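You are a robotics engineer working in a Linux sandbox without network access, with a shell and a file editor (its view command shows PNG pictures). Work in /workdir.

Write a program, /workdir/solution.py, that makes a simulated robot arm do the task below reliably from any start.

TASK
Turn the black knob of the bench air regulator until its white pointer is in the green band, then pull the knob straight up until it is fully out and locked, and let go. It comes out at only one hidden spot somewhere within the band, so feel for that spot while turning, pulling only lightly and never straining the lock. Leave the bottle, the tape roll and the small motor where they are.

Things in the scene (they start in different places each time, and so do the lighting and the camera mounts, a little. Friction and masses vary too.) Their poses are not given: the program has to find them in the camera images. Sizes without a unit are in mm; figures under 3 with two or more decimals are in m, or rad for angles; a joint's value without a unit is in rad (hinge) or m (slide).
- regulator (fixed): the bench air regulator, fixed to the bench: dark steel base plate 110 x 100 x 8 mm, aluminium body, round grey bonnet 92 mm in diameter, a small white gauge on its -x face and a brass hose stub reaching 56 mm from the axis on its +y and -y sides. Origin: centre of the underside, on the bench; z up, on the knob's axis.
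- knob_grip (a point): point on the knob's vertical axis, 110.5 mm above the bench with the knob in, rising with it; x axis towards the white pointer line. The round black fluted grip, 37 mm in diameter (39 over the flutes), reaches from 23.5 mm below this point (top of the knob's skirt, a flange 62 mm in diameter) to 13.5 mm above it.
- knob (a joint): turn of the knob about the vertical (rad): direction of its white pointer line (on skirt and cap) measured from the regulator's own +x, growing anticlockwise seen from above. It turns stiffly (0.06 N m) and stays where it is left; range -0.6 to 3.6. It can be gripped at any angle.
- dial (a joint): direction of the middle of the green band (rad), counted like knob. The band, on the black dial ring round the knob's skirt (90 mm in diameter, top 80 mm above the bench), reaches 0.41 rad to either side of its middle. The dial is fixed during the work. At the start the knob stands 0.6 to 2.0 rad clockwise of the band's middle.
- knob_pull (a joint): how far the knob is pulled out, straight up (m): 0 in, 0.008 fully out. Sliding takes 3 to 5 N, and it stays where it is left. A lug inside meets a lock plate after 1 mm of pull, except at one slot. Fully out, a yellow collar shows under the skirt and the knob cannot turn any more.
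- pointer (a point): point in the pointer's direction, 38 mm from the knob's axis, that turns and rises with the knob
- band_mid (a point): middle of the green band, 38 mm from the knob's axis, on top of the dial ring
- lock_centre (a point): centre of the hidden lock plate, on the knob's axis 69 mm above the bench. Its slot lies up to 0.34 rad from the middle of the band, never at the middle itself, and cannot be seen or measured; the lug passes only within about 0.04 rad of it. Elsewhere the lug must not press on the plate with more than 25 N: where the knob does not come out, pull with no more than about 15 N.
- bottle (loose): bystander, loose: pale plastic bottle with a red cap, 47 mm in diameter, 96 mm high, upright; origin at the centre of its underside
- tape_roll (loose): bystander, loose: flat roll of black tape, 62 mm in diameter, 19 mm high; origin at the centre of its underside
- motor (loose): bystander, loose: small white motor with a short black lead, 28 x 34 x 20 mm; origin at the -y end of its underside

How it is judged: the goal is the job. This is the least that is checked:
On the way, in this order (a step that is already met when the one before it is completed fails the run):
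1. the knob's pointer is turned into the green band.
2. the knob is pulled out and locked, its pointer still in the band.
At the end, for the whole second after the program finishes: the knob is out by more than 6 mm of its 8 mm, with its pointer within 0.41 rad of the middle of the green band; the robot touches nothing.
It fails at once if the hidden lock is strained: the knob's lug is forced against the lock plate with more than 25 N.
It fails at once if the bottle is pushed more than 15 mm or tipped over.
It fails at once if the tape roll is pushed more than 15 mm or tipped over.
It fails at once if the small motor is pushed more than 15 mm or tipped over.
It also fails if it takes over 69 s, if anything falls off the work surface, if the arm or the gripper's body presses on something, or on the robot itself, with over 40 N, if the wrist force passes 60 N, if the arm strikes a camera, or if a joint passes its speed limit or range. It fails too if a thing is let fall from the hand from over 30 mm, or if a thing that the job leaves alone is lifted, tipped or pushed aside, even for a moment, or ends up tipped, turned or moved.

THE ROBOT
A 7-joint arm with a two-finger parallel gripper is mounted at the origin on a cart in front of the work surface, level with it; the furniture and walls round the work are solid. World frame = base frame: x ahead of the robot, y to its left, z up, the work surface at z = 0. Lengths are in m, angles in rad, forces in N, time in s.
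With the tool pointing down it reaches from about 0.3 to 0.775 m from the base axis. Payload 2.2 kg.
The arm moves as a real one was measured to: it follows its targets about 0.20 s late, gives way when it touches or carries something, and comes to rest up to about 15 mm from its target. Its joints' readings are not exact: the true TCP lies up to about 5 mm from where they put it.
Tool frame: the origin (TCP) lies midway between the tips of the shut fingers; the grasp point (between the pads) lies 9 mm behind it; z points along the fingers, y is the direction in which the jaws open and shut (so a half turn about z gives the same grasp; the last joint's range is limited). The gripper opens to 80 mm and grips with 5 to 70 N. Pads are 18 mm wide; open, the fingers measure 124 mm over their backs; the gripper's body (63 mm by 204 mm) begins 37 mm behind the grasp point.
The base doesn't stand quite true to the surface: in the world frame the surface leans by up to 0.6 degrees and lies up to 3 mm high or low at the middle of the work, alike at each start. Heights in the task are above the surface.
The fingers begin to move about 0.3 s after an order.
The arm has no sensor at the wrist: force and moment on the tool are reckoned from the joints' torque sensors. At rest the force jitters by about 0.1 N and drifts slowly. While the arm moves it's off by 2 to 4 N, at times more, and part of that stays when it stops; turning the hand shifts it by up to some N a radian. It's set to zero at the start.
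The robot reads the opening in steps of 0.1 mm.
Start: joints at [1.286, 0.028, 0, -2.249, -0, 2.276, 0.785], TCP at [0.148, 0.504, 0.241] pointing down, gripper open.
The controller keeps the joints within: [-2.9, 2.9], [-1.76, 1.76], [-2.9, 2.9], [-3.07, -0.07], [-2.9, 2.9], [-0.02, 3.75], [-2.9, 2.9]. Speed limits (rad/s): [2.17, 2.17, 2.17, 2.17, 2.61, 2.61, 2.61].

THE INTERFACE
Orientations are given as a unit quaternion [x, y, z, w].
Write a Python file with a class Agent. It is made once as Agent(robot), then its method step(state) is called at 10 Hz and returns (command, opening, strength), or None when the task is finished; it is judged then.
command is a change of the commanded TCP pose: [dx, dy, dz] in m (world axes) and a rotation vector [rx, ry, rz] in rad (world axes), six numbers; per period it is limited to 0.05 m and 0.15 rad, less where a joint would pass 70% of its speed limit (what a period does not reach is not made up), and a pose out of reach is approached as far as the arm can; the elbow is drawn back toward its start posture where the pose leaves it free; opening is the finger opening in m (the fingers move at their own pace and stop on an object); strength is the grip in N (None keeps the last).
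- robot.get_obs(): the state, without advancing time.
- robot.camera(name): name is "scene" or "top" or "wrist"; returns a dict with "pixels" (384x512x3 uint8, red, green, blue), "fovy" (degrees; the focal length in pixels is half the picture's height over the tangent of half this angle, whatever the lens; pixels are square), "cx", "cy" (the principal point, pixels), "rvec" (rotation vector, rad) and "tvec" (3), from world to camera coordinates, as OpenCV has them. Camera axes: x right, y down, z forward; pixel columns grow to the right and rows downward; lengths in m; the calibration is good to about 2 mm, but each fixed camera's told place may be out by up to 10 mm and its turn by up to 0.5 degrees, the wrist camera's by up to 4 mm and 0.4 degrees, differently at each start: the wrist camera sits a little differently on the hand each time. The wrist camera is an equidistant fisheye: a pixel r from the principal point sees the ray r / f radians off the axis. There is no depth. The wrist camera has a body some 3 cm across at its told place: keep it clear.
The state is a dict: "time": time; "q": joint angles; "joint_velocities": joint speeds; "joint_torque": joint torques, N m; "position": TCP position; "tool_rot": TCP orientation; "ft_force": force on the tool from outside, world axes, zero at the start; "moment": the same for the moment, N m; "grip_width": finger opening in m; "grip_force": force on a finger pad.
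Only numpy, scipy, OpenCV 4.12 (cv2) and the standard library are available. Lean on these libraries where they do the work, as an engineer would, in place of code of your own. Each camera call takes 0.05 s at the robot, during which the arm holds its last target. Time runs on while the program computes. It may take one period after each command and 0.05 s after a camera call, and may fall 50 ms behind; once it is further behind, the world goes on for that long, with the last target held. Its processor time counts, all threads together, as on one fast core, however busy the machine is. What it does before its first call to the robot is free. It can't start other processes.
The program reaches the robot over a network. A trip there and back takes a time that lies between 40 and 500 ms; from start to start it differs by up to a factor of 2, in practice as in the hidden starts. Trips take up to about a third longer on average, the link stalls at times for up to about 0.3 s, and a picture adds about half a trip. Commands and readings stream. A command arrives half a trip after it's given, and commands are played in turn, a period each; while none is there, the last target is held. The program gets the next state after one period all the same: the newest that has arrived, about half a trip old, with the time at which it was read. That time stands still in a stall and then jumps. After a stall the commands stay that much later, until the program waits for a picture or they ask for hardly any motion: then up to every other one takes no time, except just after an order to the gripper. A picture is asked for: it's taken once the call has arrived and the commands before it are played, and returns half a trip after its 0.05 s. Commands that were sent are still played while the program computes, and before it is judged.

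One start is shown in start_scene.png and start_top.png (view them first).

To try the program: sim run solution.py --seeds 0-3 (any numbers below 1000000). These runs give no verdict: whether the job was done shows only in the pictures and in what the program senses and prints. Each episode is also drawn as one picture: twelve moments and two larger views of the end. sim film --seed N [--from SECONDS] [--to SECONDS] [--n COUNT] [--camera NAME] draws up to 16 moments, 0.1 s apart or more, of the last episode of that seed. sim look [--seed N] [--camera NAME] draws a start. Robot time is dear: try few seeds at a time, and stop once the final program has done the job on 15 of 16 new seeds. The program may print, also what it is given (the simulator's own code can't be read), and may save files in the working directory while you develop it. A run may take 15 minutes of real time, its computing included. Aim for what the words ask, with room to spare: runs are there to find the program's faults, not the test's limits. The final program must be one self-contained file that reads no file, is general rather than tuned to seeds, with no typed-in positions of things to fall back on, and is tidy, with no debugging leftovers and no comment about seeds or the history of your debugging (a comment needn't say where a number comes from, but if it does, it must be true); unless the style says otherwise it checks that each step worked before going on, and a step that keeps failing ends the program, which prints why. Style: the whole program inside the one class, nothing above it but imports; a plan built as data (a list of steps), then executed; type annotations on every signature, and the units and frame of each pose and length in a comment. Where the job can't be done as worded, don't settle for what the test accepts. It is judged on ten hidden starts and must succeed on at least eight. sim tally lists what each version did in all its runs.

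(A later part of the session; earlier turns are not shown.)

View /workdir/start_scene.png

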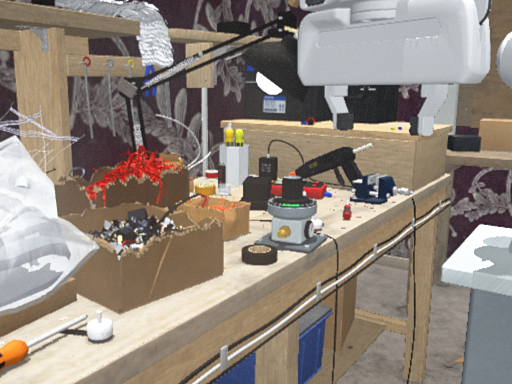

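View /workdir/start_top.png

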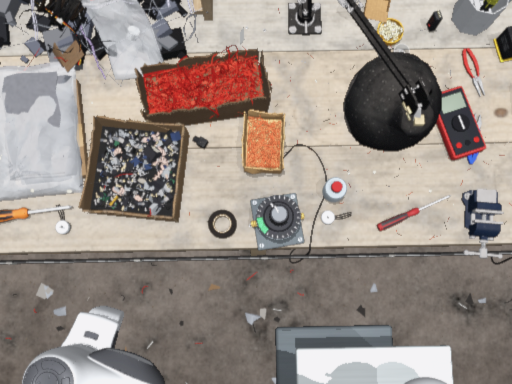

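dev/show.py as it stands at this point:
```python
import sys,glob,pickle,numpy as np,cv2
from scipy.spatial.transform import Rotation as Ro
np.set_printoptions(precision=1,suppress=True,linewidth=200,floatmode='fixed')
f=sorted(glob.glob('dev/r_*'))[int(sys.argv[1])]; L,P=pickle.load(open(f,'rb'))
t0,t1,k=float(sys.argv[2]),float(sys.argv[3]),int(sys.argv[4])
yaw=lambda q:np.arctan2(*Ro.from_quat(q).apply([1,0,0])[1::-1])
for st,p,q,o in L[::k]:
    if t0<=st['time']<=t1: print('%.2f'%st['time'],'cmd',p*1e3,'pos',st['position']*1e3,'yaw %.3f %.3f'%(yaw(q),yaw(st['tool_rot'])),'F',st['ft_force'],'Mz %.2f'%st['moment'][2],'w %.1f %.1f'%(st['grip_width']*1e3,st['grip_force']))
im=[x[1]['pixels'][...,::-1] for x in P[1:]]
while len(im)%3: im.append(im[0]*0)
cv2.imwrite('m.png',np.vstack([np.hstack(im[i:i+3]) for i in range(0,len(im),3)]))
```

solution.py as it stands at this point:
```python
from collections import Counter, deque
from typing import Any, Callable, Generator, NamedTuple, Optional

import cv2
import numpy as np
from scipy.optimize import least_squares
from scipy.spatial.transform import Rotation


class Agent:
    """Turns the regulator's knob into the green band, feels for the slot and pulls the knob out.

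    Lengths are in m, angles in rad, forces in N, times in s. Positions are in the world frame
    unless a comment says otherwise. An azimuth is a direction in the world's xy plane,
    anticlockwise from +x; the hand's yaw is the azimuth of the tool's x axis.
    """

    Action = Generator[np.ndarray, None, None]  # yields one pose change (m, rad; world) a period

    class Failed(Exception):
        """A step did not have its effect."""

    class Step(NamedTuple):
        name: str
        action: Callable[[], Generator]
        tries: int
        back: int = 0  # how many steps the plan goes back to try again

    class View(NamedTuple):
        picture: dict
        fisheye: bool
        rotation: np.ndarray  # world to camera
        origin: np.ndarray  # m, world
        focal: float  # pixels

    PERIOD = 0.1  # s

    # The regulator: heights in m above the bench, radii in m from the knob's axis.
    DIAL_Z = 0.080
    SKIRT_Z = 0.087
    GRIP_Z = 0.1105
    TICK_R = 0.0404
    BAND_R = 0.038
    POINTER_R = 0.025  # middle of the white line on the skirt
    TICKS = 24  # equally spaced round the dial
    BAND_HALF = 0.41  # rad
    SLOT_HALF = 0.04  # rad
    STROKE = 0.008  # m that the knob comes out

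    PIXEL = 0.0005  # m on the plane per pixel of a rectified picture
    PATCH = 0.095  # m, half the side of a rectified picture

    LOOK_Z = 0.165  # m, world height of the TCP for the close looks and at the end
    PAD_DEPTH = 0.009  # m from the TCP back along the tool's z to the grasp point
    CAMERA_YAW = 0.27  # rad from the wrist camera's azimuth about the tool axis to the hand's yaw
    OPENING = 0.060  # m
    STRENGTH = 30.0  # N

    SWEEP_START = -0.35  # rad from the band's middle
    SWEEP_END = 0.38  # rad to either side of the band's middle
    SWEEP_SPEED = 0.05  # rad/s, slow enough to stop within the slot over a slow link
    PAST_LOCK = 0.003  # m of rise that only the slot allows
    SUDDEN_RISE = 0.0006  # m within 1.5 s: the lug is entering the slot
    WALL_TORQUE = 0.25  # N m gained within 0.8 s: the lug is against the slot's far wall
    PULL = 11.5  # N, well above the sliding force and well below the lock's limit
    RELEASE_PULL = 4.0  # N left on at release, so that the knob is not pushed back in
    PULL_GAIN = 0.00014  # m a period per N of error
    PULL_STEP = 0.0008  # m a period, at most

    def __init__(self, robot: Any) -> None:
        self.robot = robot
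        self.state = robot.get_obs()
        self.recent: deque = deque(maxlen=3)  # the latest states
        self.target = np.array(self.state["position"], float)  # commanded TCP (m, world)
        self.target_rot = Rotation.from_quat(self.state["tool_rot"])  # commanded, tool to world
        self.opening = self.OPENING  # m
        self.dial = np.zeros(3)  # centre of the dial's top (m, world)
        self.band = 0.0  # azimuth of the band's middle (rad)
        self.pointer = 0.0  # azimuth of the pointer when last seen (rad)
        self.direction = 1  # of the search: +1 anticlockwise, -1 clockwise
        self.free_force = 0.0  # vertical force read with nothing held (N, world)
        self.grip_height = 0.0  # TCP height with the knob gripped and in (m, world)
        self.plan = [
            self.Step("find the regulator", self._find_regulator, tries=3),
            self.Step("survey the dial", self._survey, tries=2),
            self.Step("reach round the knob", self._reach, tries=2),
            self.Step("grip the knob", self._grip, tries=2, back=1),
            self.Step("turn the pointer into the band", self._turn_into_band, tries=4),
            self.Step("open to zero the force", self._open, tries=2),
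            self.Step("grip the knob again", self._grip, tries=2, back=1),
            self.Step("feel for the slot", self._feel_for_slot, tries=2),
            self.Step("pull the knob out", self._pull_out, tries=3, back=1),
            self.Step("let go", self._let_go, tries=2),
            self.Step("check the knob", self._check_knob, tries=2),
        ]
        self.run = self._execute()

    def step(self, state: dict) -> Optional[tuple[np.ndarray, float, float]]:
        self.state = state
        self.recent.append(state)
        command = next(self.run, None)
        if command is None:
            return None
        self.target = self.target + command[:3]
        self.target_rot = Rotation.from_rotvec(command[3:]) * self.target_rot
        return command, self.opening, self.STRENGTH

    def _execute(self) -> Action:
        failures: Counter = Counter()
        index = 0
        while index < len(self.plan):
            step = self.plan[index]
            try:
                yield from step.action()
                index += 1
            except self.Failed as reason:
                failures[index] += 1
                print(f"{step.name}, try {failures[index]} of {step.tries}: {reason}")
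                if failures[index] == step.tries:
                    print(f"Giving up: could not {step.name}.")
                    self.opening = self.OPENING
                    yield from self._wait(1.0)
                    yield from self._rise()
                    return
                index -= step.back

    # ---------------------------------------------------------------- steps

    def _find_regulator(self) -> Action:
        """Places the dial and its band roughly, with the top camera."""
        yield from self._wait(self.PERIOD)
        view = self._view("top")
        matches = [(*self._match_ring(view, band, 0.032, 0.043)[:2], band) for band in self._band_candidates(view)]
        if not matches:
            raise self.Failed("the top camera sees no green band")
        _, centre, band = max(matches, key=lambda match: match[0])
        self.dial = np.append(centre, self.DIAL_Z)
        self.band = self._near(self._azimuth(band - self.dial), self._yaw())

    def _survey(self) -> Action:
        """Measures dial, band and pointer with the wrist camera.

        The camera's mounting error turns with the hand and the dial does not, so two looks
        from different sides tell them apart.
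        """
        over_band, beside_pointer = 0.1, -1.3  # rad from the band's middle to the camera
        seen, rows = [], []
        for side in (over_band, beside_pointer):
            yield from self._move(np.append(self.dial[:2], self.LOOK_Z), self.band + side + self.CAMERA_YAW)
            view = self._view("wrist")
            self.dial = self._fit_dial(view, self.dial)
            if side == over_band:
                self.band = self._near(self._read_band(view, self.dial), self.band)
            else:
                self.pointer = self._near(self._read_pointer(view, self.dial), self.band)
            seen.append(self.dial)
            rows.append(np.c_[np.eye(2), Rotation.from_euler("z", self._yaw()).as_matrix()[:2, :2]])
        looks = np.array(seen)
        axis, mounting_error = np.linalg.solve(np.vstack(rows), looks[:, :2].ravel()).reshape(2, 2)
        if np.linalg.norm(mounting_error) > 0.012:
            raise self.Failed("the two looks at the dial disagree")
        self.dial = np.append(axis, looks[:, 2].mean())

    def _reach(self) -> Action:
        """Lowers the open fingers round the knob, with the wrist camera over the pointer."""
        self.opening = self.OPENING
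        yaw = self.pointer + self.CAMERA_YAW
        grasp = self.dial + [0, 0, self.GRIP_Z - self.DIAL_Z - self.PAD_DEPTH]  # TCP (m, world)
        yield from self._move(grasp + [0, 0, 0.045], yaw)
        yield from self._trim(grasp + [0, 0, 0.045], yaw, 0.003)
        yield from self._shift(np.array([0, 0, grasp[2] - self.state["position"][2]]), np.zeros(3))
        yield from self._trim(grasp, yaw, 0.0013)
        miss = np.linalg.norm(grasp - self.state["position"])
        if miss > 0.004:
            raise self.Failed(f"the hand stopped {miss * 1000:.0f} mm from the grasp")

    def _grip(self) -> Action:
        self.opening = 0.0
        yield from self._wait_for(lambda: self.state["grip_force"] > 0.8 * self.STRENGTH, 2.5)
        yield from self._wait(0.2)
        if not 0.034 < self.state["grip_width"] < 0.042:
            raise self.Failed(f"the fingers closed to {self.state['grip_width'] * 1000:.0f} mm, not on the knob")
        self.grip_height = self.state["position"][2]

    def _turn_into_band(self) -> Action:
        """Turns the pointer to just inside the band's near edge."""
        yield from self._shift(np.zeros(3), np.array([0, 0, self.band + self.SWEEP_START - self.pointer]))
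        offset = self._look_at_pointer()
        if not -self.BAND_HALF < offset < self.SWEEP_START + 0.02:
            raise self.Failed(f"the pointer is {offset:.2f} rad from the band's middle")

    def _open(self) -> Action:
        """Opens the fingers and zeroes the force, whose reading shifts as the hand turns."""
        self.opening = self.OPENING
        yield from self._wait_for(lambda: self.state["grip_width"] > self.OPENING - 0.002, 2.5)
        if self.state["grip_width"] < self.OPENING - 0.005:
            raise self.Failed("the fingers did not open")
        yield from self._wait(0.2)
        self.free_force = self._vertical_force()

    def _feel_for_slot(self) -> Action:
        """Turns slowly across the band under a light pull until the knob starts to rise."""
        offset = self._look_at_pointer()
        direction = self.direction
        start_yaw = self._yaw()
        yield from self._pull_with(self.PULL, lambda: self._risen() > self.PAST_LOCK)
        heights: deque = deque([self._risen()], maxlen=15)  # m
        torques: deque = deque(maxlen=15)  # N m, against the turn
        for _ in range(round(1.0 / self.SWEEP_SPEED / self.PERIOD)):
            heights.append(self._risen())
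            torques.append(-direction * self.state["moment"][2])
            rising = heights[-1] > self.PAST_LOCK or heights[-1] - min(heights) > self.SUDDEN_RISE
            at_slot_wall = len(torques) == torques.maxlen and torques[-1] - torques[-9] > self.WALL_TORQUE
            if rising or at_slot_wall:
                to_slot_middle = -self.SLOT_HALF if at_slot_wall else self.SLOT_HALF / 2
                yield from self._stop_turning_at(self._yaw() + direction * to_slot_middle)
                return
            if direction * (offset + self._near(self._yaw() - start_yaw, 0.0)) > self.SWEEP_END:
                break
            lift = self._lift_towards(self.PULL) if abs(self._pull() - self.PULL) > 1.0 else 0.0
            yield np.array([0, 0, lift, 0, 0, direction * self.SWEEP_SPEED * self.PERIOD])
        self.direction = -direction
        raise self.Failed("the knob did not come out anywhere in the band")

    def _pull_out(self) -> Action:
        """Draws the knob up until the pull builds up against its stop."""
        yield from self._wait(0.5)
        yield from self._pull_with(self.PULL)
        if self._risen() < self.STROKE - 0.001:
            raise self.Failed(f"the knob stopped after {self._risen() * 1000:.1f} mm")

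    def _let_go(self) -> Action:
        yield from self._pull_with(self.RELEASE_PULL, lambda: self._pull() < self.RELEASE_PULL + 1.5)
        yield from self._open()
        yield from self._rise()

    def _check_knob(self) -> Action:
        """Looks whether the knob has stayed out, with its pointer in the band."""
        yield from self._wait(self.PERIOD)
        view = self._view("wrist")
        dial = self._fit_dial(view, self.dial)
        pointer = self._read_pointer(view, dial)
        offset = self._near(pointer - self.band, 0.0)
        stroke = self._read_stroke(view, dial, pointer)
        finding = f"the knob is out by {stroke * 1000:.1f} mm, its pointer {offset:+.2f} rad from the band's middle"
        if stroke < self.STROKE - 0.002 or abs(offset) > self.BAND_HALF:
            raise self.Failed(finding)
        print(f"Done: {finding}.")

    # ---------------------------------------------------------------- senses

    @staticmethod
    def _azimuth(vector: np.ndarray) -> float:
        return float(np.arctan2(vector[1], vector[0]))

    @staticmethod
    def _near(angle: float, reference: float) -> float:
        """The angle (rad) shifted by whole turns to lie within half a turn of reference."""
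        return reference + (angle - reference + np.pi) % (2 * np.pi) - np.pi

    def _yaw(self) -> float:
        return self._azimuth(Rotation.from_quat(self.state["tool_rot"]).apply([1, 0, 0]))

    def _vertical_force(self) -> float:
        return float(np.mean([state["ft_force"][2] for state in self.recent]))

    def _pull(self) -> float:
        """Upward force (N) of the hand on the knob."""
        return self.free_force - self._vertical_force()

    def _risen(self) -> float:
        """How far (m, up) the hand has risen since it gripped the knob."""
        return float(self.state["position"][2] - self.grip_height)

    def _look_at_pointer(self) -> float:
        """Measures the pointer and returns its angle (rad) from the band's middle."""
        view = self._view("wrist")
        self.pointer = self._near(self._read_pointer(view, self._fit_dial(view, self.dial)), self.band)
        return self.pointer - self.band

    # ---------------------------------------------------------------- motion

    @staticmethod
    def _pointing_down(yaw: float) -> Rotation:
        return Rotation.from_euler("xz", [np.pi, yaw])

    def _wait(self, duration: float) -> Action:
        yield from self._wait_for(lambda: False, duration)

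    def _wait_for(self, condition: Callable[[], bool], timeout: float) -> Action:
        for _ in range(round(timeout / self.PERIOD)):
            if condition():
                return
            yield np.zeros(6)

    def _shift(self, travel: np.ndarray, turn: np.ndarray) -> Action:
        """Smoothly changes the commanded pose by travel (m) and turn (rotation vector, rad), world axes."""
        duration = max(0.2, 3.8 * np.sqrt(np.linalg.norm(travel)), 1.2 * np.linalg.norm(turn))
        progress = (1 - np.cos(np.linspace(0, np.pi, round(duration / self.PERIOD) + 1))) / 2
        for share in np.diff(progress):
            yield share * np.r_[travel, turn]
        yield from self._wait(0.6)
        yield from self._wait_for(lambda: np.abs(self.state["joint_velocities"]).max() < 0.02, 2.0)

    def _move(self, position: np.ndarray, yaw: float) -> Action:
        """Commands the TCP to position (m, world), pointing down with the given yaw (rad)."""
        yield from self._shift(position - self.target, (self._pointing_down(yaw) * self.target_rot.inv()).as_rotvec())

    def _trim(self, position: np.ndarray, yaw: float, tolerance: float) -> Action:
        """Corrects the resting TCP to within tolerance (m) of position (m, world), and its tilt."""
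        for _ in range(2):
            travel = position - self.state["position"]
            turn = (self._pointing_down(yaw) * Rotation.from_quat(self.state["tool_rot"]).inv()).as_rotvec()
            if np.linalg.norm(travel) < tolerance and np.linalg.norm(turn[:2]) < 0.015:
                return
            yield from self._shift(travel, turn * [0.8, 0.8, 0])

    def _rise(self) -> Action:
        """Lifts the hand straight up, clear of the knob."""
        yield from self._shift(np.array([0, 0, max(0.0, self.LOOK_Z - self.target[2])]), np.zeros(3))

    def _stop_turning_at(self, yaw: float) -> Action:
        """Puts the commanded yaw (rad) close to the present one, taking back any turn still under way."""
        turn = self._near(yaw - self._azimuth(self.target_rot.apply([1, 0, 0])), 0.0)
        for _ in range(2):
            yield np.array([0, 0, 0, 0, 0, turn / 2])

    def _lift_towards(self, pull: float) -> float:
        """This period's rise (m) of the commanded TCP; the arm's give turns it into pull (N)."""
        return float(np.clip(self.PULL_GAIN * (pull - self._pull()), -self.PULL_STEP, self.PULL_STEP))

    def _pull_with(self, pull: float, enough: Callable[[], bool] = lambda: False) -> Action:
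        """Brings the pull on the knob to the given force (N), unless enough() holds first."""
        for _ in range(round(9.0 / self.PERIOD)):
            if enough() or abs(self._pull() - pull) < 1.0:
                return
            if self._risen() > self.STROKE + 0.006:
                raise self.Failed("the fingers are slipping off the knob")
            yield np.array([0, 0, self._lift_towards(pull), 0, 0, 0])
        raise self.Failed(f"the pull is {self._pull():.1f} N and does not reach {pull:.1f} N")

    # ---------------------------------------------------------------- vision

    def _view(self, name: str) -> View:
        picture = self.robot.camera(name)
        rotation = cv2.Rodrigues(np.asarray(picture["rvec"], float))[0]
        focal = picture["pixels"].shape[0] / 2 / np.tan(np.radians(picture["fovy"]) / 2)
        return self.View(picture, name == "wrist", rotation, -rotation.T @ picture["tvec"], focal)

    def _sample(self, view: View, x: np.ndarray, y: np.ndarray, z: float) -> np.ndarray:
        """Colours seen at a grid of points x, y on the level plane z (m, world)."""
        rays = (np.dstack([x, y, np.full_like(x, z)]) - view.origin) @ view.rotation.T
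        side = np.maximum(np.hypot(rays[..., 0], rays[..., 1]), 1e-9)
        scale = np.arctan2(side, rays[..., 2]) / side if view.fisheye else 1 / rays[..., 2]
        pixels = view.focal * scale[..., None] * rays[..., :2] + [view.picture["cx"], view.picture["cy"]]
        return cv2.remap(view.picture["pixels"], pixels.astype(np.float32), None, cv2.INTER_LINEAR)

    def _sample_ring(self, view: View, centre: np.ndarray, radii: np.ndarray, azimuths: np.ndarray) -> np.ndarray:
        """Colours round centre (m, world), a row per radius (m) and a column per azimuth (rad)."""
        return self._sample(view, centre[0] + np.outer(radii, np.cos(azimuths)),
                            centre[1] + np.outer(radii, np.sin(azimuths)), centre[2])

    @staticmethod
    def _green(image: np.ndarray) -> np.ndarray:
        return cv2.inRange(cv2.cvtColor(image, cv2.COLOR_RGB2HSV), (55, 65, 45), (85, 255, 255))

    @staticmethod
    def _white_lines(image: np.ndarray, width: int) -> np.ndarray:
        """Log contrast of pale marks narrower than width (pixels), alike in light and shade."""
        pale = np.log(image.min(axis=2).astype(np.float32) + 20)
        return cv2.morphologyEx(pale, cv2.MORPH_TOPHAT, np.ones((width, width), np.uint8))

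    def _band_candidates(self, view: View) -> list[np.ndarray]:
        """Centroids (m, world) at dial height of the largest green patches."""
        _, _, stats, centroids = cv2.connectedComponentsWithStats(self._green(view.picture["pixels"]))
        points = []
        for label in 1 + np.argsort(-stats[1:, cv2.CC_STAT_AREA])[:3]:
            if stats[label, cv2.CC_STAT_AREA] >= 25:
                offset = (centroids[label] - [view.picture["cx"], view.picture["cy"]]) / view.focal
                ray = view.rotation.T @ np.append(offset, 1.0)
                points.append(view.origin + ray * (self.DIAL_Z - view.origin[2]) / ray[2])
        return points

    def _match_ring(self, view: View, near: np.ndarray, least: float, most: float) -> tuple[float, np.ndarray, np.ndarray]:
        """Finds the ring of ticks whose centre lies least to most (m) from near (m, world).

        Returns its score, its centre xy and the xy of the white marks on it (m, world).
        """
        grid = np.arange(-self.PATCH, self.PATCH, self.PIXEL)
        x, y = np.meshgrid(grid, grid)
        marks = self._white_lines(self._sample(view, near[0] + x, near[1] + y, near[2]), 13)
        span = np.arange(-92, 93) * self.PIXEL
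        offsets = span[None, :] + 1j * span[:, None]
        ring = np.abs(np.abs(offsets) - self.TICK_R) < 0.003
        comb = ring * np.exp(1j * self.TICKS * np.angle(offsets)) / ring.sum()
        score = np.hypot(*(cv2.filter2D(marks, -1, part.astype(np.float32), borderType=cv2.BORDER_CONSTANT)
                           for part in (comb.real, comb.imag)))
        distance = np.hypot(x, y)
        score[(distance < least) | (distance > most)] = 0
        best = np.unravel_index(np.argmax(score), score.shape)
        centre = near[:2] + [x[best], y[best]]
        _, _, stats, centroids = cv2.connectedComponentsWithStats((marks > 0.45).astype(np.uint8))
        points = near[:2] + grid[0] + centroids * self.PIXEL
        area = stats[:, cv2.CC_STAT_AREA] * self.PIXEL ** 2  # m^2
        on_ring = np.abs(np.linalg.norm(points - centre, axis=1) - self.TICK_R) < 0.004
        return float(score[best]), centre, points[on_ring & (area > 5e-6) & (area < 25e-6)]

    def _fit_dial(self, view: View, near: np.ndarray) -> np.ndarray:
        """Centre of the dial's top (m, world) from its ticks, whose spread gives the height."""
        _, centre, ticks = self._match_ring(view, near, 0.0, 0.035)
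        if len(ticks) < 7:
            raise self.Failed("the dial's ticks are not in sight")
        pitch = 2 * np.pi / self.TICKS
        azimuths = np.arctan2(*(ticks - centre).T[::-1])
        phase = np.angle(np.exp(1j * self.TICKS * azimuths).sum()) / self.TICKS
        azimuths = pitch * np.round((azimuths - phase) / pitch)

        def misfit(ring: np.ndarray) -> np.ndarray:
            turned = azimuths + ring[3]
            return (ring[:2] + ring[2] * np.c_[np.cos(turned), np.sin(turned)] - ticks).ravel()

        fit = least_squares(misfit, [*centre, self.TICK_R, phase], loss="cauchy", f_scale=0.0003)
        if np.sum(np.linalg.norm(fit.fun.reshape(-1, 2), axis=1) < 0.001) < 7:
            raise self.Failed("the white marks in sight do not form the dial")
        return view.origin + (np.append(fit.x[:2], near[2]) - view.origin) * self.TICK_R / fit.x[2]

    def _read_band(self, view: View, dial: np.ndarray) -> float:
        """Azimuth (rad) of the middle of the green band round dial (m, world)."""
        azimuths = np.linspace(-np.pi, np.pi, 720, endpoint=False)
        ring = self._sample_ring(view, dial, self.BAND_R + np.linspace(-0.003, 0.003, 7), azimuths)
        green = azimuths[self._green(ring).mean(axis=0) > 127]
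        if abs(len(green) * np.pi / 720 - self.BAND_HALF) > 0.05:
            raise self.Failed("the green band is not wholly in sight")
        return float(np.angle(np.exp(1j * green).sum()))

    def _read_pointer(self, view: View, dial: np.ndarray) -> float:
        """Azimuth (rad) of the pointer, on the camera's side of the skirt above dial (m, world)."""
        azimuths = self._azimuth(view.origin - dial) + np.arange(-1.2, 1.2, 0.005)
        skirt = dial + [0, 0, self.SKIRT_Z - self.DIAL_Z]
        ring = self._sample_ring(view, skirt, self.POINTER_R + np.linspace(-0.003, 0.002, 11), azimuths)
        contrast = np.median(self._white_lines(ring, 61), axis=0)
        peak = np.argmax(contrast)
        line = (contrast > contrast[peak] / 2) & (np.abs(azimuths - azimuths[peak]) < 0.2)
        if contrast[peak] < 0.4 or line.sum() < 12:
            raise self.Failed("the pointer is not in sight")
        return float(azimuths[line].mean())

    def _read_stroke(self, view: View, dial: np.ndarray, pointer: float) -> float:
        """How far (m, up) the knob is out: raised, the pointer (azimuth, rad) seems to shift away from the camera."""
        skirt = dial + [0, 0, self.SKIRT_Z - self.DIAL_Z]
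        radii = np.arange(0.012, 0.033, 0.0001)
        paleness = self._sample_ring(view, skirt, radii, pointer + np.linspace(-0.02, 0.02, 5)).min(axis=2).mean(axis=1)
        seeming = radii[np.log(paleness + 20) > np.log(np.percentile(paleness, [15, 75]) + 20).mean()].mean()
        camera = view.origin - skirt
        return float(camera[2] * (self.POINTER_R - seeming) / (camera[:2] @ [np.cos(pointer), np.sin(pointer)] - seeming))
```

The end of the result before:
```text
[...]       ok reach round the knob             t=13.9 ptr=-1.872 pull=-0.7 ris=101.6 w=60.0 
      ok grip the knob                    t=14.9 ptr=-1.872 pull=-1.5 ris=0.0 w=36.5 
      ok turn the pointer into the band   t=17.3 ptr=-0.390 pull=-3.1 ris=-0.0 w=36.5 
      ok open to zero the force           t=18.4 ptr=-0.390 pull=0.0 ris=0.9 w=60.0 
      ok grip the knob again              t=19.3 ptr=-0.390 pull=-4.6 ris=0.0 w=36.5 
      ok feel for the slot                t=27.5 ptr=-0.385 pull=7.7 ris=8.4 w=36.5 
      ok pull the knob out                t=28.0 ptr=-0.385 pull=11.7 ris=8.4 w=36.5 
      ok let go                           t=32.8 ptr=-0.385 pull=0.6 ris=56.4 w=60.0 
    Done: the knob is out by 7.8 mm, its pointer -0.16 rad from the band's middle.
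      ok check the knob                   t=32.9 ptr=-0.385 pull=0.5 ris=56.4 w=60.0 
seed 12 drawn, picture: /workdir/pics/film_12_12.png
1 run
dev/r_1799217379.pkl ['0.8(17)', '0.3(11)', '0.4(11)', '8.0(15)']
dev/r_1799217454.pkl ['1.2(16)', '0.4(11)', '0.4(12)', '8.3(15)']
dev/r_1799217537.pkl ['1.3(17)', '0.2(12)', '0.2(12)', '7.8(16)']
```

```bash
cd /workdir; (cat dev/logged.py; echo "Agent.SWEEP_START=0.0") > dev/fault.py; sim run dev/fault.py --seeds 10-10; python3 dev/show.py -1 18 70 8
```

```bash
cd /workdir; for s in $(seq 100 123); do sim look --seed $s --camera top; done | awk '{print $2}' > dev/tops.txt; cat > dev/t3.py <<'E'
import sys,glob,pickle,numpy as np,cv2; sys.path.insert(0,'.')
from solution import Agent
np.set_printoptions(precision=3,suppress=True,linewidth=180)
class R:
    def camera(s,n): return s.c
    def get_obs(s): return dict(position=[0,0,0],tool_rot=[0,0,0,1])
r=R(); a=Agent(r); c=pickle.load(open(glob.glob('dev/p0_*')[0],'rb'))['top']; T=[]
for f in open('dev/tops.txt').read().split():
    r.c=dict(c,pixels=cv2.imread(f)[...,::-1].copy()); v=a._view('top')
    res=sorted([(*a._match_ring(v,b,.032,.043)[:2],b) for b in a._band_candidates(v)],key=lambda x:-x[0])
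    h=cv2.cvtColor(r.c['pixels'],cv2.COLOR_RGB2HSV); g=a._green(r.c['pixels'])>0
    print([round(x[0],3) for x in res],res[0][1],round(a._azimuth(res[0][2][:2]-res[0][1]),2),g.sum(),np.median(h[g],0))
    x,y=np.meshgrid(*[np.linspace(-.06,.06,160)]*2); t=a._sample(v,x+res[0][1][0],y+res[0][1][1],.08); cv2.circle(t,(80,80),60,(255,0,0)); T.append(t)
cv2.imwrite('m2.png',np.vstack([np.hstack(T[i:i+8]) for i in (0,8,16)])[...,::-1])
E
python3 dev/t3.py
```

View /workdir/m2.png

```text
seed 10: ran (41.5 s)
  peaks (forces smoothed over 0.04 s; joint_speed as a share of its limit): {'wrist_N': 13.87, 'joint_speed': 0.48}
  printed:
      ok find the regulator               t=0.1 ptr=-1.557 pull=-0.0 ris=241.0 w=80.5 [441.9 186.9  80. ]
      ok survey the dial                  t=9.3 ptr=-1.167 pull=-1.0 ris=164.8 w=60.0 [447.5 182.7  76.9]
      ok reach round the knob             t=13.0 ptr=-1.167 pull=-1.9 ris=97.6 w=60.0 
      ok grip the knob                    t=13.9 ptr=-1.167 pull=-5.0 ris=0.0 w=36.5 
      ok turn the pointer into the band   t=15.9 ptr=-0.032 pull=-2.0 ris=0.0 w=36.5 
      ok open to zero the force           t=16.9 ptr=-0.032 pull=0.0 ris=0.6 w=60.0 
      ok grip the knob again              t=17.8 ptr=-0.032 pull=-2.6 ris=0.0 w=36.5 
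    feel for the slot, try 1 of 2: the knob did not come out anywhere in the band
      ok feel for the slot                t=32.1 ptr=0.387 pull=9.1 ris=1.9 w=36.5 
    pull the knob out, try 1 of 3: the knob stopped after 2.0 mm
      ok feel for the slot                t=34.5 ptr=0.409 pull=9.2 ris=2.0 w=36.5 
    pull the knob out, try 2 of 3: the knob stopped after 2.0 mm
      ok feel for the slot                t=36.7 ptr=0.422 pull=9.1 ris=2.0 w=36.5 
    pull the knob out, try 3 of 3: the knob stopped after 2.0 mm
    Giving up: could not pull the knob out.
seed 10 drawn, picture: /workdir/pics/film_13_10.png
1 run
18.40 cmd [452.9 184.8 102.2] pos [446.8 182.3  98.0] yaw 1.836 1.828 F [-4.4 -2.5  4.6] Mz -0.19 w 36.5 29.9
19.21 cmd [452.9 184.8 108.6] pos [446.8 182.3  98.1] yaw 1.836 1.829 F [-4.3 -2.1  0.7] Mz -0.26 w 36.5 29.9
20.01 cmd [452.9 184.8 115.0] pos [446.8 182.3  98.2] yaw 1.836 1.830 F [-3.6 -1.7 -3.2] Mz -0.30 w 36.5 29.9
20.81 cmd [452.9 184.8 121.2] pos [446.9 182.4  99.6] yaw 1.836 1.831 F [-2.4 -0.9 -7.9] Mz -0.35 w 36.5 29.9
21.60 cmd [452.9 184.8 123.9] pos [446.9 182.4  99.9] yaw 1.836 1.831 F [ -1.4  -0.8 -11.2] Mz -0.39 w 36.5 30.0
22.41 cmd [452.9 184.8 123.9] pos [447.0 182.4 100.0] yaw 1.876 1.849 F [ -1.3  -0.8 -11.2] Mz -0.49 w 36.5 30.0
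23.21 cmd [452.9 184.8 123.9] pos [447.0 182.5 100.0] yaw 1.916 1.888 F [ -1.3  -0.5 -11.7] Mz -0.50 w 36.5 30.0
24.01 cmd [452.9 184.8 123.9] pos [447.0 182.5 100.0] yaw 1.956 1.928 F [ -1.0  -0.6 -12.3] Mz -0.52 w 36.5 30.0
24.80 cmd [452.9 184.8 123.9] pos [447.0 182.5 100.1] yaw 1.996 1.967 F [ -0.4  -0.4 -12.3] Mz -0.51 w 36.5 30.0
25.61 cmd [452.9 184.8 123.8] pos [447.1 182.6 100.1] yaw 2.036 2.007 F [  0.3  -0.6 -13.2] Mz -0.55 w 36.5 30.0
26.40 cmd [452.9 184.8 122.2] pos [447.1 182.6 100.1] yaw 2.076 2.047 F [  0.8  -0.5 -13.8] Mz -0.54 w 36.5 30.0
27.21 cmd [452.9 184.8 120.0] pos [447.1 182.6 100.1] yaw 2.116 2.087 F [  1.5  -0.2 -14.1] Mz -0.57 w 36.5 30.0
28.01 cmd [452.9 184.8 117.9] pos [447.1 182.6 100.1] yaw 2.156 2.127 F [  1.8  -0.1 -13.2] Mz -0.56 w 36.5 30.0
28.80 cmd [452.9 184.8 117.7] pos [447.1 182.6 100.0] yaw 2.196 2.166 F [  2.0   0.0 -12.5] Mz -0.52 w 36.5 30.0
29.61 cmd [452.9 184.8 117.7] pos [447.1 182.6 100.1] yaw 2.236 2.206 F [  1.8  -0.3 -12.3] Mz -0.59 w 36.5 29.9
30.57 cmd [452.9 184.8 117.7] pos [447.1 182.7 100.1] yaw 2.256 2.253 F [  1.7  -0.8 -12.0] Mz -0.68 w 36.5 29.9
31.38 cmd [452.9 184.8 117.7] pos [447.2 182.6 100.0] yaw 2.216 2.249 F [  1.1  -0.3 -10.9] Mz -0.42 w 36.5 29.9
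32.17 cmd [452.9 184.8 118.5] pos [447.1 182.7 100.0] yaw 2.282 2.235 F [ 0.4 -1.5 -9.5] Mz -0.22 w 36.5 29.9
33.26 cmd [452.9 184.8 118.5] pos [447.2 182.7 100.0] yaw 2.257 2.267 F [  0.7  -0.8 -11.6] Mz -0.69 w 36.5 29.9
34.06 cmd [452.9 184.8 118.5] pos [447.2 182.6 100.0] yaw 2.217 2.260 F [  0.1  -0.8 -10.7] Mz -0.45 w 36.5 29.9
34.85 cmd [452.9 184.8 118.7] pos [447.2 182.7 100.0] yaw 2.295 2.278 F [  0.8  -1.2 -11.5] Mz -0.73 w 36.5 29.9
35.83 cmd [452.9 184.8 118.7] pos [447.2 182.7 100.0] yaw 2.255 2.280 F [  1.0  -0.9 -11.5] Mz -0.77 w 36.5 29.9
36.62 cmd [452.9 184.8 119.1] pos [447.2 182.6 100.0] yaw 2.309 2.266 F [-0.3 -1.3 -9.5] Mz -0.34 w 36.5 29.9
37.42 cmd [452.9 184.8 119.5] pos [447.2 182.7 100.1] yaw 2.309 2.293 F [  0.8  -1.2 -10.9] Mz -0.80 w 36.5 29.9
38.23 cmd [452.9 184.8 119.8] pos [450.4 183.8 104.0] yaw 2.309 2.298 F [-0.5 -3.5 -0.1] Mz -0.65 w 45.0 0.0
39.02 cmd [452.9 184.8 142.4] pos [454.4 185.1 113.0] yaw 2.309 2.301 F [-1.0 -2.9 -1.4] Mz -0.52 w 60.0 0.0
39.82 cmd [452.9 184.8 165.0] pos [456.1 185.0 158.5] yaw 2.309 2.301 F [-0.7 -2.3 -1.7] Mz -0.42 w 60.0 0.0
```

```text
[0.071] [0.447 0.259] 1.81 99 [ 70.  89. 217.]
[0.092, 0.03] [0.445 0.224] 1.63 168 [ 70.  114.5 150.5]
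[0.098] [0.428 0.221] 1.81 138 [ 69.  107.5 187.5]
[0.087, 0.034] [0.412 0.213] 2.22 177 [ 73. 104. 179.]
[0.11, 0.025] [0.46 0.24] 1.46 181 [ 71. 107. 131.]
[0.076, 0.031] [0.465 0.172] 1.32 175 [ 72.  92. 169.]
[0.111, 0.025] [0.444 0.2  ] 2.04 179 [ 69. 120. 114.]
[0.103, 0.033] [0.435 0.22 ] 1.9 185 [ 72. 111. 136.]
[0.118, 0.027] [0.456 0.231] 1.45 179 [ 70. 108. 152.]
[0.08, 0.024] [0.399 0.244] 1.67 176 [ 72.  98. 182.]
[0.123, 0.027] [0.44  0.237] 1.54 179 [ 69. 113. 137.]
[0.123, 0.024] [0.41  0.176] 2.05 176 [ 70. 121. 146.]
[0.116] [0.415 0.182] 1.25 171 [ 70. 117. 153.]
[0.064] [0.427 0.197] 1.77 113 [ 73.  79. 223.]
[0.083, 0.026] [0.447 0.187] 1.94 187 [ 72. 100. 143.]
[0.09] [0.436 0.235] 1.58 143 [ 71. 105. 203.]
[0.079] [0.409 0.294] 1.99 125 [ 68. 103. 203.]
[0.119] [0.455 0.182] 1.67 177 [ 69. 127. 126.]
[0.096, 0.033] [0.443 0.244] 1.64 175 [ 71. 107. 145.]
[0.065] [0.45  0.272] 1.75 127 [ 72. 104. 208.]
[0.061, 0.03] [0.46  0.201] 1.92 177 [ 73.  92. 165.]
[0.089] [0.437 0.228] 1.87 119 [ 69. 122. 207.]
[0.089] [0.461 0.208] 1.83 141 [ 68. 100. 198.]
[0.118, 0.025] [0.457 0.186] 1.33 171 [ 69. 118. 139.]
```

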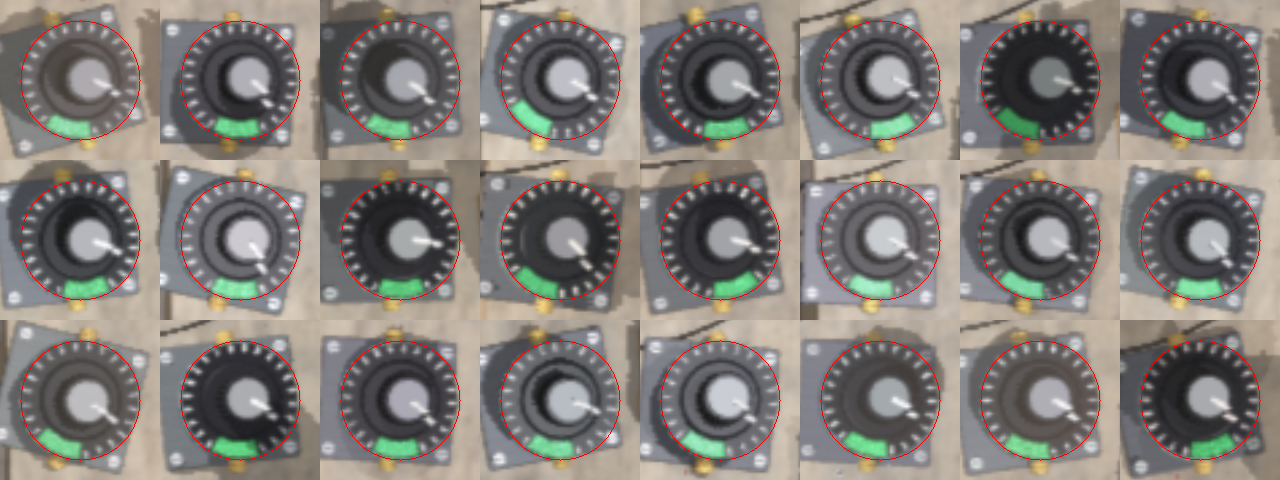

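```bash
cd /workdir; python3 - <<'E'
s=open('solution.py').read()
def rep(a,b):
    global s
    assert a in s,a
    s=s.replace(a,b)
rep('''        torques: deque = deque(maxlen=15)  # N m, against the turn
''','''        torques: deque = deque(maxlen=9)  # N m, against the turn
''')
rep('''            torques.append(-direction * self.state["moment"][2])
''','''            turned = direction * self._near(self._yaw() - start_yaw, 0.0)  # rad
            if turned > self.WIND_UP:
                torques.append(-direction * self.state["moment"][2])
''')
rep("len(torques) == torques.maxlen and torques[-1] - torques[-9] > self.WALL_TORQUE","len(torques) > 0 and torques[-1] - torques[0] > self.WALL_TORQUE")
rep("direction * (offset + self._near(self._yaw() - start_yaw, 0.0)) > self.SWEEP_END","direction * offset + turned > self.SWEEP_END")
rep("    PULL = 11.5 ","    WIND_UP = 0.04  # rad of turning in which friction alone builds up the torque\n    PULL = 11.5 ")
rep("(55, 65, 45)","(55, 50, 45)")
rep("cv2.CC_STAT_AREA])[:3]","cv2.CC_STAT_AREA])[:4]")
open('solution.py','w').write(s)
E
python3 dev/t3.py | cut -c1-90; cat > dev/t4.py <<'E'
exec(open('dev/t2.py').read().split("for f in")[0])
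for f in sorted(glob.glob('dev/r_*'))[1:]:
    l,p=pickle.load(open(f,'rb')); x=p[1]; r.c=x[1]; v=a._view('wrist'); e=a._fit_dial(v,x[3])
    az=np.linspace(-np.pi,np.pi,720,endpoint=False); ring=a._sample_ring(v,e,a.BAND_R+np.linspace(-.003,.003,7),az)
    print(len(a._match_ring(v,x[3],0,.035)[2]),(a._green(ring).mean(0)>127).sum()*np.pi/720,a._read_band(v,e))
E
python3 dev/t4.py; cat solution.py dev/wrap.txt > dev/logged.py;(cat dev/logged.py; echo "Agent.SWEEP_START=0.0") > dev/fault.py; sim run dev/fault.py --seeds 10-10; python3 dev/show.py -1 29 70 6
```

```text
[0.071] [0.447 0.259] 1.81 116 [ 70.   87.5 209.5]
[0.092, 0.028] [0.446 0.224] 1.64 200 [ 70.  101.5 113.5]
[0.098] [0.428 0.22 ] 1.79 160 [ 69.   98.5 171. ]
[0.086, 0.029] [0.412 0.213] 2.21 210 [ 73.   99.5 143. ]
[0.111, 0.026] [0.46 0.24] 1.45 205 [ 71. 103. 114.]
[0.075, 0.031] [0.465 0.172] 1.31 196 [ 72.   91.  137.5]
[0.112, 0.025] [0.444 0.201] 2.03 207 [ 69. 101. 108.]
[0.104, 0.032] [0.435 0.22 ] 1.91 208 [ 72. 107. 115.]
[0.117, 0.027] [0.456 0.231] 1.45 203 [ 71. 103. 123.]
[0.08, 0.024] [0.399 0.244] 1.65 200 [ 72.   95.5 145.5]
[0.122, 0.026] [0.44  0.236] 1.56 197 [ 69. 102. 125.]
[0.123, 0.023] [0.41  0.176] 2.05 201 [ 70.  99. 132.]
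[0.117, 0.036] [0.415 0.182] 1.25 198 [ 70. 103. 130.]
[0.064] [0.427 0.197] 1.77 142 [ 72.   77.5 204. ]
[0.083, 0.026] [0.447 0.187] 1.92 205 [ 72.  98. 126.]
[0.091, 0.025] [0.436 0.234] 1.58 153 [ 71. 104. 197.]
[0.079] [0.409 0.294] 1.99 154 [ 68.  98. 184.]
[0.12, 0.03] [0.455 0.182] 1.65 197 [ 69. 108. 116.]
[0.097, 0.032] [0.443 0.245] 1.64 192 [ 71.  104.  131.5]
[0.065] [0.45  0.272] 1.75 145 [ 72. 101. 196.]
[0.06, 0.028] [0.46  0.201] 1.91 205 [ 73.  89. 127.]
[0.089] [0.437 0.227] 1.87 148 [ 69.  116.5 180.5]
[0.089, 0.024] [0.461 0.209] 1.83 166 [ 68.  90. 169.]
[0.118, 0.023] [0.457 0.186] 1.32 197 [ 69. 100. 123.]
17 0.4363323129985824 2.203478180642841
16 0.4406956361285682 1.6929693744344998
17 0.4406956361285682 1.5882496193148399
16 0.4363323129985824 1.5315264186250244
14 0.4406956361285682 1.5882496193148399
16 0.4363323129985824 1.5664330036649108
15 0.4406956361285682 1.239183768915974
15 0.4363323129985824 1.93295214658372
16 0.4363323129985824 1.5664330036649108
seed 10: ran (53.48 s)
  peaks (forces smoothed over 0.04 s; joint_speed as a share of its limit): {'wrist_N': 14.34, 'joint_speed': 0.48}
  printed:
      ok find the regulator               t=0.1 ptr=-1.543 pull=-0.0 ris=241.0 w=80.5 [441.9 187.2  80. ]
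      ok survey the dial                  t=9.3 ptr=-1.168 pull=-1.0 ris=164.8 w=60.0 [447.5 182.7  76.8]
      ok reach round the knob             t=13.0 ptr=-1.168 pull=-1.9 ris=97.5 w=60.0 
      ok grip the knob                    t=13.9 ptr=-1.168 pull=-5.0 ris=0.0 w=36.5 
      ok turn the pointer into the band   t=15.9 ptr=-0.031 pull=-2.1 ris=0.0 w=36.5 
      ok open to zero the force           t=16.9 ptr=-0.031 pull=0.0 ris=0.6 w=60.0 
      ok grip the knob again              t=17.8 ptr=-0.031 pull=-2.6 ris=0.0 w=36.5 
    feel for the slot, try 1 of 2: the knob did not come out anywhere in the band
      ok feel for the slot                t=45.1 ptr=0.390 pull=8.9 ris=8.4 w=36.7 
      ok pull the knob out                t=47.8 ptr=0.390 pull=12.4 ris=8.4 w=36.7 
      ok let go                           t=51.9 ptr=0.390 pull=-1.0 ris=60.9 w=60.0 
    Done: the knob is out by 8.0 mm, its pointer -0.26 rad from the band's middle.
      ok check the knob                   t=52.0 ptr=0.390 pull=-1.1 ris=60.9 w=60.0 
seed 10 drawn, picture: /workdir/pics/film_14_10.png
1 run
29.01 cmd [452.9 184.8 117.7] pos [447.1 182.6 100.0] yaw 2.206 2.177 F [  1.9  -0.0 -12.6] Mz -0.52 w 36.5 29.9
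29.61 cmd [452.9 184.8 117.7] pos [447.1 182.6 100.0] yaw 2.236 2.206 F [  1.7  -0.3 -12.3] Mz -0.58 w 36.5 29.9
30.20 cmd [452.9 184.8 117.7] pos [447.1 182.7 100.0] yaw 2.266 2.236 F [  1.5  -0.7 -12.4] Mz -0.66 w 36.5 29.9
30.98 cmd [452.9 184.8 117.7] pos [447.1 182.7 100.0] yaw 2.236 2.253 F [  1.2  -0.4 -11.5] Mz -0.59 w 36.5 29.9
31.57 cmd [452.9 184.8 118.1] pos [447.2 182.6 100.0] yaw 2.206 2.248 F [  0.6  -0.4 -10.6] Mz -0.37 w 36.5 29.9
32.17 cmd [452.9 184.8 119.8] pos [447.2 182.6 100.0] yaw 2.176 2.231 F [ 0.1 -0.8 -9.6] Mz -0.21 w 36.5 29.9
32.68 cmd [452.9 184.8 121.6] pos [447.2 182.6 100.0] yaw 2.146 2.206 F [ -0.6  -0.7 -10.2] Mz -0.26 w 36.5 29.9
33.37 cmd [452.9 184.8 122.7] pos [447.2 182.6 100.0] yaw 2.116 2.174 F [ -0.9  -0.5 -11.0] Mz -0.28 w 36.5 29.9
33.98 cmd [452.9 184.8 122.7] pos [447.2 182.6 100.0] yaw 2.086 2.143 F [ -0.4  -0.8 -11.7] Mz -0.34 w 36.5 29.9
34.58 cmd [452.9 184.8 122.9] pos [447.1 182.5 100.0] yaw 2.056 2.113 F [ -0.7  -1.3 -10.9] Mz -0.42 w 36.5 29.9
35.17 cmd [452.9 184.8 124.0] pos [447.1 182.5 100.0] yaw 2.026 2.083 F [ -0.8  -1.2 -10.7] Mz -0.38 w 36.5 29.9
35.77 cmd [452.9 184.8 124.7] pos [447.1 182.5 100.0] yaw 1.996 2.054 F [ -0.6  -1.0 -11.4] Mz -0.37 w 36.5 29.9
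36.38 cmd [452.9 184.8 124.8] pos [447.1 182.5 100.0] yaw 1.966 2.023 F [ -0.8  -0.9 -10.9] Mz -0.35 w 36.5 29.9
36.98 cmd [452.9 184.8 126.0] pos [447.1 182.5 100.0] yaw 1.936 1.993 F [ -0.9  -1.3 -10.3] Mz -0.39 w 36.5 29.9
37.57 cmd [452.9 184.8 127.0] pos [447.1 182.5 100.1] yaw 1.906 1.964 F [ -1.0  -0.6 -11.0] Mz -0.30 w 36.5 29.9
38.17 cmd [452.9 184.8 127.0] pos [447.1 182.5 100.1] yaw 1.876 1.933 F [ -1.5  -0.1 -12.0] Mz -0.24 w 36.5 30.0
38.77 cmd [452.9 184.8 127.0] pos [447.0 182.5 100.1] yaw 1.846 1.903 F [ -1.7  -0.6 -12.2] Mz -0.29 w 36.5 30.0
39.38 cmd [452.9 184.8 127.0] pos [447.0 182.4 100.1] yaw 1.816 1.873 F [ -2.1  -0.1 -11.4] Mz -0.21 w 36.5 30.0
39.98 cmd [452.9 184.8 127.0] pos [447.0 182.4 100.1] yaw 1.786 1.843 F [ -2.7  -0.1 -11.2] Mz -0.22 w 36.5 30.0
40.58 cmd [452.9 184.8 127.0] pos [447.0 182.4 100.1] yaw 1.756 1.813 F [ -2.4  -0.2 -11.1] Mz -0.19 w 36.5 30.0
41.17 cmd [452.9 184.8 127.7] pos [447.0 182.4 100.1] yaw 1.726 1.784 F [ -2.9  -0.2 -10.9] Mz -0.22 w 36.5 30.0
41.77 cmd [452.9 184.8 127.9] pos [446.9 182.4 100.1] yaw 1.696 1.753 F [ -2.6  -0.4 -11.6] Mz -0.24 w 36.5 30.0
42.37 cmd [452.9 184.8 127.9] pos [446.9 182.4 100.1] yaw 1.666 1.723 F [ -2.5  -0.7 -12.1] Mz -0.26 w 36.5 30.0
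42.98 cmd [452.9 184.8 127.9] pos [446.9 182.4 100.2] yaw 1.636 1.693 F [ -2.7  -0.7 -11.6] Mz -0.25 w 36.5 30.0
43.58 cmd [452.9 184.8 127.9] pos [446.9 182.4 100.2] yaw 1.606 1.663 F [ -2.6  -1.1 -11.3] Mz -0.26 w 36.5 30.0
44.17 cmd [452.9 184.8 127.9] pos [446.8 182.4 100.3] yaw 1.576 1.634 F [ -2.2  -1.1 -11.3] Mz -0.19 w 36.5 30.0
44.77 cmd [452.9 184.8 127.9] pos [446.8 182.4 100.7] yaw 1.546 1.603 F [ -2.7  -0.9 -11.2] Mz -0.16 w 36.5 30.0
45.38 cmd [452.9 184.8 127.9] pos [446.7 182.1 106.4] yaw 1.575 1.580 F [ -0.4   0.3 -13.8] Mz -0.14 w 36.7 30.1
45.98 cmd [452.9 184.8 126.6] pos [446.7 182.1 106.4] yaw 1.575 1.580 F [ -0.2   0.3 -13.9] Mz -0.15 w 36.7 30.1
46.58 cmd [452.9 184.8 125.0] pos [446.7 182.1 106.4] yaw 1.575 1.580 F [ -0.2   0.3 -13.9] Mz -0.14 w 36.7 30.1
47.17 cmd [452.9 184.8 123.5] pos [446.7 182.1 106.4] yaw 1.575 1.580 F [ -0.3   0.3 -13.6] Mz -0.14 w 36.7 30.1
47.77 cmd [452.9 184.8 121.8] pos [446.7 182.1 106.4] yaw 1.575 1.580 F [ -0.5   0.3 -12.7] Mz -0.15 w 36.7 30.1
48.38 cmd [452.9 184.8 117.0] pos [446.7 182.1 106.3] yaw 1.575 1.580 F [ -0.8   0.2 -10.4] Mz -0.14 w 36.7 30.1
48.97 cmd [452.9 184.8 113.1] pos [446.7 182.1 106.3] yaw 1.575 1.580 F [-2.0 -0.2 -7.4] Mz -0.14 w 36.5 30.1
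49.57 cmd [452.9 184.8 111.9] pos [446.7 182.1 106.2] yaw 1.575 1.580 F [-3.0 -0.4 -5.5] Mz -0.16 w 36.5 30.0
50.17 cmd [452.9 184.8 111.9] pos [449.8 183.3 108.1] yaw 1.575 1.580 F [-1.2 -1.2 -2.1] Mz -0.31 w 59.3 0.0
50.77 cmd [452.9 184.8 143.0] pos [451.2 183.9 109.3] yaw 1.575 1.580 F [-1.1 -1.9 -2.7] Mz -0.37 w 60.0 0.0
51.38 cmd [452.9 184.8 165.0] pos [456.3 185.9 152.0] yaw 1.575 1.580 F [-1.2 -1.9 -1.3] Mz -0.38 w 60.0 0.0
51.98 cmd [452.9 184.8 165.0] pos [455.8 185.7 158.9] yaw 1.575 1.580 F [-0.4 -0.7 -1.1] Mz -0.14 w 60.0 0.0
```

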